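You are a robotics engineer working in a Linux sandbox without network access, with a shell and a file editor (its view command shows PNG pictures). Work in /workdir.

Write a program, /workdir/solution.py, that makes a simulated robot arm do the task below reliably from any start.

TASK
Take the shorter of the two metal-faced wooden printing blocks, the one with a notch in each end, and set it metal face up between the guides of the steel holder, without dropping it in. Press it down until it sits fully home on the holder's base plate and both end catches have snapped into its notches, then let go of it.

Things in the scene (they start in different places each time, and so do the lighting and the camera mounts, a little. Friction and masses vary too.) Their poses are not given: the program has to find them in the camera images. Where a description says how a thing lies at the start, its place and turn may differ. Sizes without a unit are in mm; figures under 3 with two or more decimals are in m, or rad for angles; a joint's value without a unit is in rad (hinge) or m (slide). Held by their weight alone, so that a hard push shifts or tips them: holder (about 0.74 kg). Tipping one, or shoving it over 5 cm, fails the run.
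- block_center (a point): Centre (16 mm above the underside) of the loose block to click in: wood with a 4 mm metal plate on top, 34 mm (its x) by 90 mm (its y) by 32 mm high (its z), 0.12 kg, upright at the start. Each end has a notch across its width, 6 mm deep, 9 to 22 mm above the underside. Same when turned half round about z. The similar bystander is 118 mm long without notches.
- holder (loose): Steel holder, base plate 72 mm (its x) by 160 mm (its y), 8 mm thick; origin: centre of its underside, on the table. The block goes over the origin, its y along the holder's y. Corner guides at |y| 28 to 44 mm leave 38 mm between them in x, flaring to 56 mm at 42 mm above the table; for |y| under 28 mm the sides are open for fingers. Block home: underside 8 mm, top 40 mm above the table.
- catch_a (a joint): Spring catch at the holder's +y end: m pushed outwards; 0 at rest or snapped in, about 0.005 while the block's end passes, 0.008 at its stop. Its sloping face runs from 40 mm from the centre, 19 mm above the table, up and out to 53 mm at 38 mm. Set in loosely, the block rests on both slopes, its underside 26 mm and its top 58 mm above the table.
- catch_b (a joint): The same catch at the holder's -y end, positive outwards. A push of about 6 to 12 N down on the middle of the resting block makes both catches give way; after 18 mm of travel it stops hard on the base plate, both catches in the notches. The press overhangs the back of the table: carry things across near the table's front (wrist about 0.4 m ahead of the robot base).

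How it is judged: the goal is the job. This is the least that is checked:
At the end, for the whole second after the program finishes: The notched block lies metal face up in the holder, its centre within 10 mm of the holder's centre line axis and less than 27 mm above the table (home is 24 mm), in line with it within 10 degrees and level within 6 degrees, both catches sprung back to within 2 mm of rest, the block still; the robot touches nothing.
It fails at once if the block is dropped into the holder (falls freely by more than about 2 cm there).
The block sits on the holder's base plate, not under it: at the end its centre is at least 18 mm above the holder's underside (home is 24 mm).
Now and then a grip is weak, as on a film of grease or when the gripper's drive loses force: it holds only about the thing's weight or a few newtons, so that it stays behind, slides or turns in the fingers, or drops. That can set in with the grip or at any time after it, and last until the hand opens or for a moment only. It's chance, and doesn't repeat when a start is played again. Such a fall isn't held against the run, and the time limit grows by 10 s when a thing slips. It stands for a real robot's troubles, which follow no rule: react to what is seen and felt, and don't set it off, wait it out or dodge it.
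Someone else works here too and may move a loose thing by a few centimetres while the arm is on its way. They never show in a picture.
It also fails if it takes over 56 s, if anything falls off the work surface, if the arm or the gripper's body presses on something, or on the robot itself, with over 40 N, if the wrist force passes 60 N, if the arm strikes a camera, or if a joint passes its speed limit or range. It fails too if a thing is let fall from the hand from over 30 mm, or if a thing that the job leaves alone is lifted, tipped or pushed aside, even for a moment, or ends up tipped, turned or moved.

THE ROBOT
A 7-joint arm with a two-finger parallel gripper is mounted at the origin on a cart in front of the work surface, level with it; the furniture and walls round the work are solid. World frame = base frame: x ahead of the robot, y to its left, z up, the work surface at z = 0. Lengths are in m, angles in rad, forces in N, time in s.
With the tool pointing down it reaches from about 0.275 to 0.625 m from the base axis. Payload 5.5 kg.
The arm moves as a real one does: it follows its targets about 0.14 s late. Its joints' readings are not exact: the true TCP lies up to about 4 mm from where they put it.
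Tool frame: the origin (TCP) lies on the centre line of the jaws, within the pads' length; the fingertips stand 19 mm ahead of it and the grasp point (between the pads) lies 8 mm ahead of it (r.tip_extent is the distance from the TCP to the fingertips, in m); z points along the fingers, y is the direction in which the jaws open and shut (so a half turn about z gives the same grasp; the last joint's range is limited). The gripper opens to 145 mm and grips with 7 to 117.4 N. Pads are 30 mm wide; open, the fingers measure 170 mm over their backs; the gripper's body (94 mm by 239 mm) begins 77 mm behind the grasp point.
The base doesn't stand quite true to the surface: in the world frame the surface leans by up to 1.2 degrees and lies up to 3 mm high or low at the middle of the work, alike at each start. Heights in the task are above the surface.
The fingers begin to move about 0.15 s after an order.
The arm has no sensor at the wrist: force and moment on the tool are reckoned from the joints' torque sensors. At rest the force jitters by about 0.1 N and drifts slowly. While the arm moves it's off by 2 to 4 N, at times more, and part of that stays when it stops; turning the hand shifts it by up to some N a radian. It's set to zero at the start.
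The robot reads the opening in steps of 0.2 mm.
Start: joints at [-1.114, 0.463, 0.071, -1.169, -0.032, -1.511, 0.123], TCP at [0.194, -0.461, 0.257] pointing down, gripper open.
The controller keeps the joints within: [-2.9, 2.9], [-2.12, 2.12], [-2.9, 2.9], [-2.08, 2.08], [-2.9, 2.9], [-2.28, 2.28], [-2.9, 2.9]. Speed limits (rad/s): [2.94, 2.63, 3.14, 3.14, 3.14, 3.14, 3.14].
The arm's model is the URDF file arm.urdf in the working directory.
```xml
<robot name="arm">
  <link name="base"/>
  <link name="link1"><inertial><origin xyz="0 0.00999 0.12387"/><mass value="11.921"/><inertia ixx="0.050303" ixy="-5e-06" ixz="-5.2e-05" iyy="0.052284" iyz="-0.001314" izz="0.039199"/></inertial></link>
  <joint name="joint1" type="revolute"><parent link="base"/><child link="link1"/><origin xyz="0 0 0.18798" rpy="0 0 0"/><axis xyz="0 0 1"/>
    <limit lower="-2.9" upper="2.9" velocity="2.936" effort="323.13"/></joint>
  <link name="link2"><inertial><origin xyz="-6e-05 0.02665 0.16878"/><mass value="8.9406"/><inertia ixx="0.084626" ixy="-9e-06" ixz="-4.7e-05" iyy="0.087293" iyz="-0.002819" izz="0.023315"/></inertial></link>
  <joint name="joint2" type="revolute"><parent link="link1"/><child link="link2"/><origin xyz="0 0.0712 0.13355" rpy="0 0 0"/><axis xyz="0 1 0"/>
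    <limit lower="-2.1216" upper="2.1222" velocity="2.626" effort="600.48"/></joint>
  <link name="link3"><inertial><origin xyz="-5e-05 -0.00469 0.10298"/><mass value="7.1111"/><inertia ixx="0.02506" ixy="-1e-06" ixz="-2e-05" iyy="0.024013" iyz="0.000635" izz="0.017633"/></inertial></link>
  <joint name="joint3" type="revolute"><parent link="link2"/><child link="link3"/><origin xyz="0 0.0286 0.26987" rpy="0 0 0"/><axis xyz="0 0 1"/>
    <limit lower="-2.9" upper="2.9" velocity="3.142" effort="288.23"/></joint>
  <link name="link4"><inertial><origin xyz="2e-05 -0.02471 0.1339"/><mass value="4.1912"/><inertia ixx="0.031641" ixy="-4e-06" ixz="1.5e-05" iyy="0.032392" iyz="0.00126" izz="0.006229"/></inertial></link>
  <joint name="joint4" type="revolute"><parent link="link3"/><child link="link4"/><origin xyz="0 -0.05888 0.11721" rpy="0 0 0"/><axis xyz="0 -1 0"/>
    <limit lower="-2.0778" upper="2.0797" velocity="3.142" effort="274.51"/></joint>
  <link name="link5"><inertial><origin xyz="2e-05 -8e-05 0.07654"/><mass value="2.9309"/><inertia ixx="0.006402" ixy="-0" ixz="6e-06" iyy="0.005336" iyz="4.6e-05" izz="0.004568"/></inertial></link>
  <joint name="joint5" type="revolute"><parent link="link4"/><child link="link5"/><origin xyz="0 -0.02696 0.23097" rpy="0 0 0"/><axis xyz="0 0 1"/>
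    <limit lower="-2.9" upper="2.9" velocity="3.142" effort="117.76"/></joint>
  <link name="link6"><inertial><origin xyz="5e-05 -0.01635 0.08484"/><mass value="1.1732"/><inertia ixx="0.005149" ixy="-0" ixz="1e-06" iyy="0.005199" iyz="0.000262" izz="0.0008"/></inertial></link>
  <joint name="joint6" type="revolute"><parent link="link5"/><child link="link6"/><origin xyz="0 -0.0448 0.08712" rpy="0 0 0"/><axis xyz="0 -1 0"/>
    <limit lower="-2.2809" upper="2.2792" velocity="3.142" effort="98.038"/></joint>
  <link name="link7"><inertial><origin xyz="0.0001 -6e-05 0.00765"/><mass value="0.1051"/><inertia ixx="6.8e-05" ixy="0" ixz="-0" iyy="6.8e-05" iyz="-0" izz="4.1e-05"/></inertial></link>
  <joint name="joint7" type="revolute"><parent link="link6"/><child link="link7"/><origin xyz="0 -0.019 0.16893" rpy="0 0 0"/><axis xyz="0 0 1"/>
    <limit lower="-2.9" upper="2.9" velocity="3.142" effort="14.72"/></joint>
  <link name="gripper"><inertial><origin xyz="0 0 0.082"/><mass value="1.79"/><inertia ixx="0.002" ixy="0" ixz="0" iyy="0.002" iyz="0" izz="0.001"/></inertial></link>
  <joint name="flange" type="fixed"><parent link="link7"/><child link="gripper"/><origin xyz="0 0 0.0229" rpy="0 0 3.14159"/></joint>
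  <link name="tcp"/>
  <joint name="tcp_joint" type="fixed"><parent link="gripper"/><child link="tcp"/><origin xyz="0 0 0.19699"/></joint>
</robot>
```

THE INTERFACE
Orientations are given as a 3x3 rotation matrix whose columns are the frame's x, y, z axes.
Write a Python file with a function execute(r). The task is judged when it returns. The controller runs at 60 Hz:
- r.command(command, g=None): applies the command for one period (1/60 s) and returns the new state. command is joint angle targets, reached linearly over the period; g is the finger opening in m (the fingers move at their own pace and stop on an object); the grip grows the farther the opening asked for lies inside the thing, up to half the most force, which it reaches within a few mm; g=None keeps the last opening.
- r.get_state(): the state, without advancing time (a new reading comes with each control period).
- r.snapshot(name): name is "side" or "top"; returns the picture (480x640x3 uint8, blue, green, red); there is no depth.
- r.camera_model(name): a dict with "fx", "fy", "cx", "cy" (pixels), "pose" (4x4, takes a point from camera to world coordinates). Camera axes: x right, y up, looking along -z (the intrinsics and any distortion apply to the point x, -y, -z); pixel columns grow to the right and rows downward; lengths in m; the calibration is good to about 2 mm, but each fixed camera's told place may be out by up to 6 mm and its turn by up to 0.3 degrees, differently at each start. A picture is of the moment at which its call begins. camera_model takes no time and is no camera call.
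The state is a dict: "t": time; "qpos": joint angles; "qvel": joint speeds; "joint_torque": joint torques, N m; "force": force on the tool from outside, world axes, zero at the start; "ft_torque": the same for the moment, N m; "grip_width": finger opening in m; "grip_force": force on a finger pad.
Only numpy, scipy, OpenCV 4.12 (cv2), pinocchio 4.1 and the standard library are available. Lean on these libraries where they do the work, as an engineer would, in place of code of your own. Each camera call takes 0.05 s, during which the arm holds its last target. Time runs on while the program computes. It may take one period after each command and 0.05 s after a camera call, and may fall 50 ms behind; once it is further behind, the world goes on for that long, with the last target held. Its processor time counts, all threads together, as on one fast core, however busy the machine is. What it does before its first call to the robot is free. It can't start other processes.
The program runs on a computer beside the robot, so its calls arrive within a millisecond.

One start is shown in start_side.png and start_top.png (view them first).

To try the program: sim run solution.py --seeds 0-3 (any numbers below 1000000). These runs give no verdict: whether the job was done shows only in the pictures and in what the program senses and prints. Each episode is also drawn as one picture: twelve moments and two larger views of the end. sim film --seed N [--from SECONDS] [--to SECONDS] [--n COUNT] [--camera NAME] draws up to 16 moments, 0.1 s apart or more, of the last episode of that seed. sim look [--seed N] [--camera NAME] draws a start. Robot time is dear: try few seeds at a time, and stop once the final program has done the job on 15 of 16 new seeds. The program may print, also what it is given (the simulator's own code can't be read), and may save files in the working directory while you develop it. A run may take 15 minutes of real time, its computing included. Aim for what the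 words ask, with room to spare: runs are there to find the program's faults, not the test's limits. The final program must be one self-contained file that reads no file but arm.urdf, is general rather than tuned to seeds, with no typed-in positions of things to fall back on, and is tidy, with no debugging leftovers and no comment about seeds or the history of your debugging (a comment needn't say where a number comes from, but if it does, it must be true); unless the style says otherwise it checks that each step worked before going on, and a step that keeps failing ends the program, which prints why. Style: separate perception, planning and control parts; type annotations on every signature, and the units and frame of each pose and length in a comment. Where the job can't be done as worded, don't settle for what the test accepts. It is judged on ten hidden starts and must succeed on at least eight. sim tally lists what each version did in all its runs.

View /workdir/start_side.png

View /workdir/start_top.png

```bash
cd /workdir; ls -la; sim --help; sim run --help; sim look --help; sim film --help; nproc; python3 -V
```

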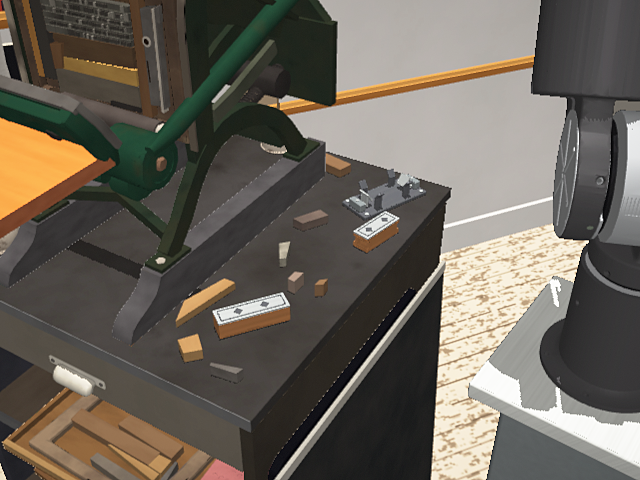

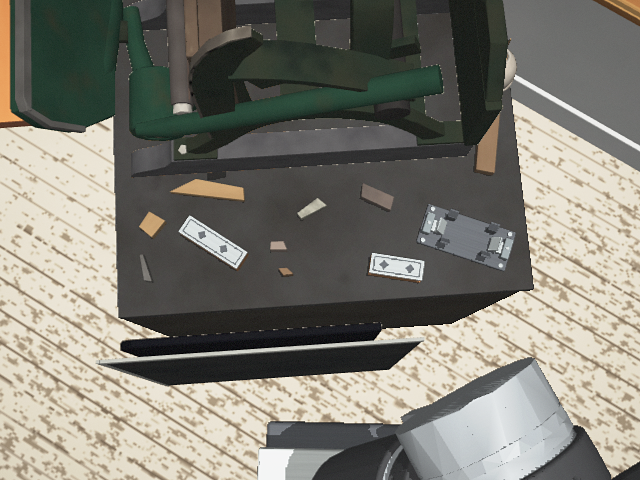

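```text
total 932
drwxr-xr-x  3 agent agent   4096 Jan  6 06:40 .
drwxr-xr-x 23 root  root    4096 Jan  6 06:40 ..
-rw-r--r--  1 agent agent   3490 Jan  1  1970 arm.urdf
drwxr-xr-x  2 agent agent   4096 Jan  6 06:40 pics
-rw-r--r--  1 agent agent 425803 Jan  1  1970 start_side.png
-rw-r--r--  1 agent agent 509728 Jan  1  1970 start_top.png
usage: sim [-h] {run,look,film,tally} ...

positional arguments:
  {run,look,film,tally}

options:
  -h, --help            show this help message and exit
usage: sim run [-h] [--seeds SEEDS] [--film] program

positional arguments:
  program

options:
  -h, --help     show this help message and exit
  --seeds SEEDS
  --film
usage: sim look [-h] [--seed SEED] [--camera CAMERA]

options:
  -h, --help       show this help message and exit
  --seed SEED
  --camera CAMERA
usage: sim film [-h] [--seed SEED] [--from START] [--to STOP] [--n N]
                [--camera CAMERA]

options:
  -h, --help       show this help message and exit
  --seed SEED
  --from START
  --to STOP
  --n N
  --camera CAMERA
4
Python 3.13.15
```

```bash
cd /workdir; for s in 1 2 3 4 5 6 7 8; do sim look --seed $s --camera top; done; sim look --seed 1; ls -la pics; sim tally
```

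```text
picture: /workdir/pics/look_1.png
picture: /workdir/pics/look_2.png
picture: /workdir/pics/look_3.png
picture: /workdir/pics/look_4.png
picture: /workdir/pics/look_5.png
picture: /workdir/pics/look_6.png
picture: /workdir/pics/look_7.png
picture: /workdir/pics/look_8.png
picture: /workdir/pics/look_9.png
total 4396
drwxr-xr-x 2 agent agent   4096 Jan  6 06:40 .
drwxr-xr-x 3 agent agent   4096 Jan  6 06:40 ..
-rw-r--r-- 1 agent agent 509238 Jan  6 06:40 look_1.png
-rw-r--r-- 1 agent agent 512912 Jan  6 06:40 look_2.png
-rw-r--r-- 1 agent agent 504812 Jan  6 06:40 look_3.png
-rw-r--r-- 1 agent agent 504659 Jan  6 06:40 look_4.png
-rw-r--r-- 1 agent agent 507738 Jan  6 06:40 look_5.png
-rw-r--r-- 1 agent agent 495715 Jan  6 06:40 look_6.png
-rw-r--r-- 1 agent agent 512339 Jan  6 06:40 look_7.png
-rw-r--r-- 1 agent agent 503740 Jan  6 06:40 look_8.png
-rw-r--r-- 1 agent agent 421206 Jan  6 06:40 look_9.png
no runs yet
```

```bash
cd /workdir; cat > m.py <<'E'
import cv2,numpy as np
ims=[cv2.resize(cv2.imread(f'pics/look_{i}.png')[100:340,90:570],None,fx=1.8,fy=1.8,interpolation=cv2.INTER_CUBIC) for i in range(1,9)]
cv2.imwrite('m.png',np.vstack([np.hstack(ims[i:i+2]) for i in range(0,8,2)]))
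a=cv2.resize(cv2.imread('start_top.png')[190:300,355:535],None,fx=7,fy=7,interpolation=cv2.INTER_CUBIC)
b=cv2.resize(cv2.imread('start_side.png')[155:265,290:470],None,fx=7,fy=7,interpolation=cv2.INTER_CUBIC)
cv2.imwrite('z.png',np.vstack([a,b]))
E
python3 m.py
cat > probe.py <<'E'
import numpy as np, cv2, pickle, time
def execute(r):
    d={n:(r.camera_model(n),r.snapshot(n)) for n in('top','side')}
    print({n:d[n][0] for n in d}); print(r.get_state(), r.tip_extent, [a for a in dir(r) if a[0]!='_'])
    pickle.dump(d,open('/workdir/probe.pkl','wb'))
E
sim run probe.py --seeds 1
```

View /workdir/m.png

View /workdir/z.png

```text
seed 1: ran (1.4 s)
  peaks (forces smoothed over 0.04 s; joint_speed as a share of its limit): {'wrist_N': 0.04, 'joint_speed': 0.0}
  printed:
    {'top': {'fx': 801.1112328288534, 'fy': 801.1112328288534, 'cx': 322.66556224852104, 'cy': 247.63938750951422, 'pose': array([[-0.01905752,  0.98989832, -0.14049248,  0.27757852],
           [-0.99979219, -0.01785065,  0.0098456 ,  0.08707862],
           [ 0.00723826,  0.14065092,  0.99003279,  1.33846114],
           [ 0.        ,  0.        ,  0.        ,  1.        ]])}, 'side': {'fx': 771.1557068592041, 'fy': 771.1557068592041, 'cx': 318.2856256316139, 'cy': 246.12361554599775, 'pose': array([[-0.82976651,  0.33747642, -0.44451907, -0.12854871],
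           [-0.55810082, -0.49699553,  0.6644689 ,  0.95068957],
           [ 0.0033186 ,  0.7994405 ,  0.60073611,  0.84626343],
           [ 0.        ,  0.        ,  0.        ,  1.        ]])}}
    {'t': 0.1, 'qpos': array([-1.11430933,  0.46332013,  0.0707833 , -1.1691747 , -0.03150083,
           -1.51129622,  0.12280082]), 'qvel': array([ 1.58699242e-03,  1.32217863e-03,  2.09803529e-05,  8.94711046e-04,
            2.02289507e-04, -4.14927945e-04, -1.70470412e-04]), 'joint_torque': array([ 5.72044798e-01, -8.68805537e+01, -3.77852431e+00,  2.38470125e+01,
           -1.80625376e+00, -5.74560672e-02,  8.31612215e-03]), 'force': array([ 0.17211038, -0.04137937,  0.06391272]), 'ft_torque': array([ 0.00065123,  0.00044337, -0.0050565 ]), 'grip_force': 0.0, 'grip_width': 0.14508} 0.019 ['IKError', 'camera_model', 'command', 'get_state', 'snapshot', 'tip_extent']
1 run
```

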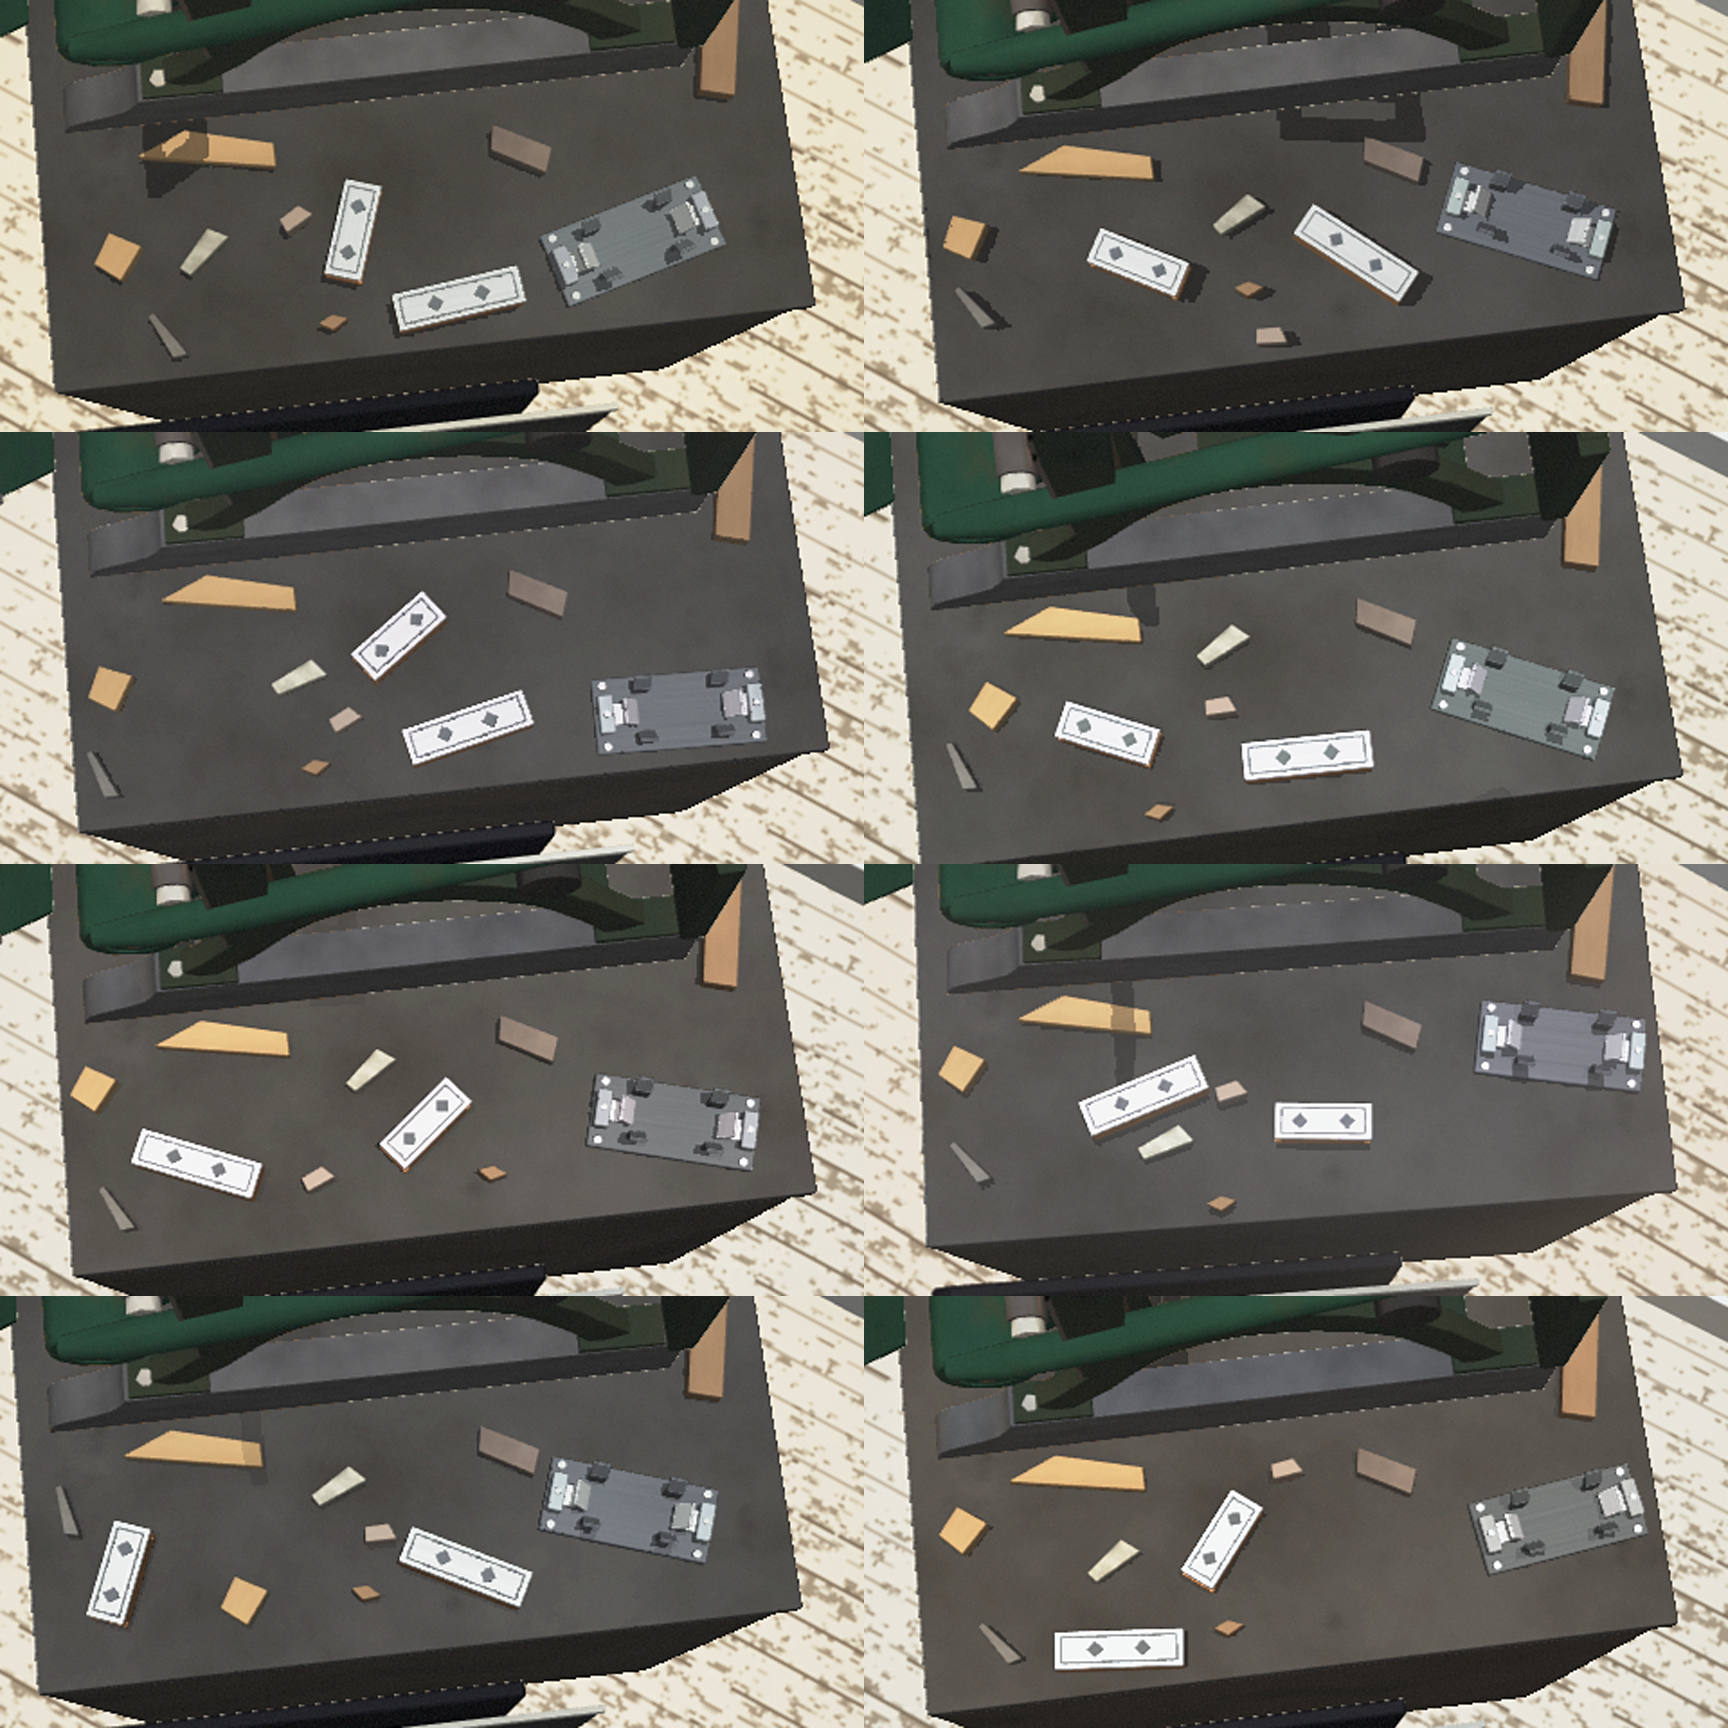

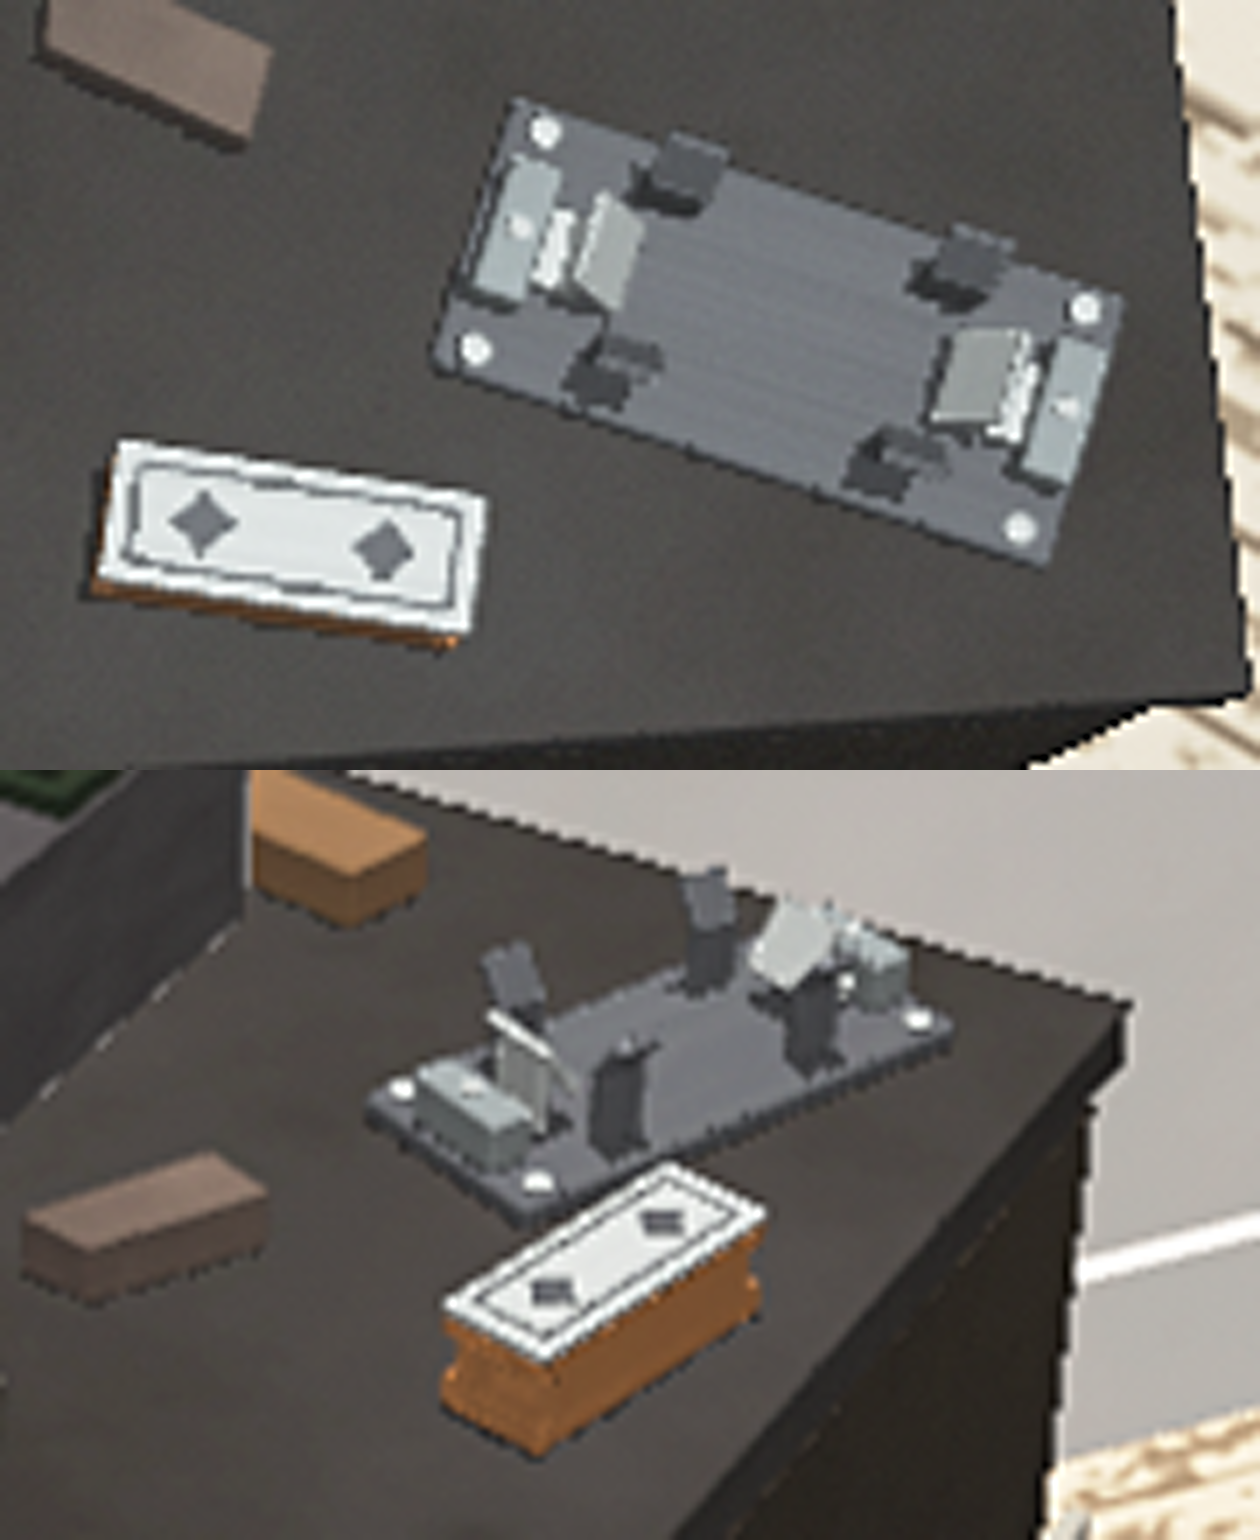

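```bash
cd /workdir; cat > geo.py <<'E'
import pickle,cv2,numpy as np
d=pickle.load(open('probe.pkl','rb'))
def proj(c,P):
    T=c['pose'];q=(P-T[:3,3])@T[:3,:3]
    return np.stack([c['cx']+c['fx']*q[...,0]/-q[...,2],c['cy']-c['fy']*q[...,1]/-q[...,2]],-1)
out=[]
for n in('top','side'):
    c,im=d[n]
    X,Y=np.meshgrid(np.arange(.70,.25,-.0005),np.arange(.4,-.4,-.0005),indexing='ij')
    uv=proj(c,np.stack([X,Y,0*X+.008],-1)).astype('f4')
    o=cv2.remap(im,uv[...,0],uv[...,1],cv2.INTER_CUBIC)
    for i in range(0,900,100): cv2.line(o,(0,i),(25,i),(0,0,255));cv2.putText(o,'%.2f'%(.7-i*.0005),(25,i),0,.5,(0,0,255))
    for i in range(0,1600,200): cv2.putText(o,'|%.1f'%(.4-i*.0005),(i,15),0,.5,(0,0,255))
    out.append(o)
cv2.imwrite('m.png',np.vstack(out))
cv2.imwrite('z.png',np.vstack([cv2.resize(d[n][1][:300],None,fx=2.5,fy=2.5,interpolation=cv2.INTER_CUBIC) for n in d]))
E
python3 geo.py
```

View /workdir/m.png

View /workdir/z.png

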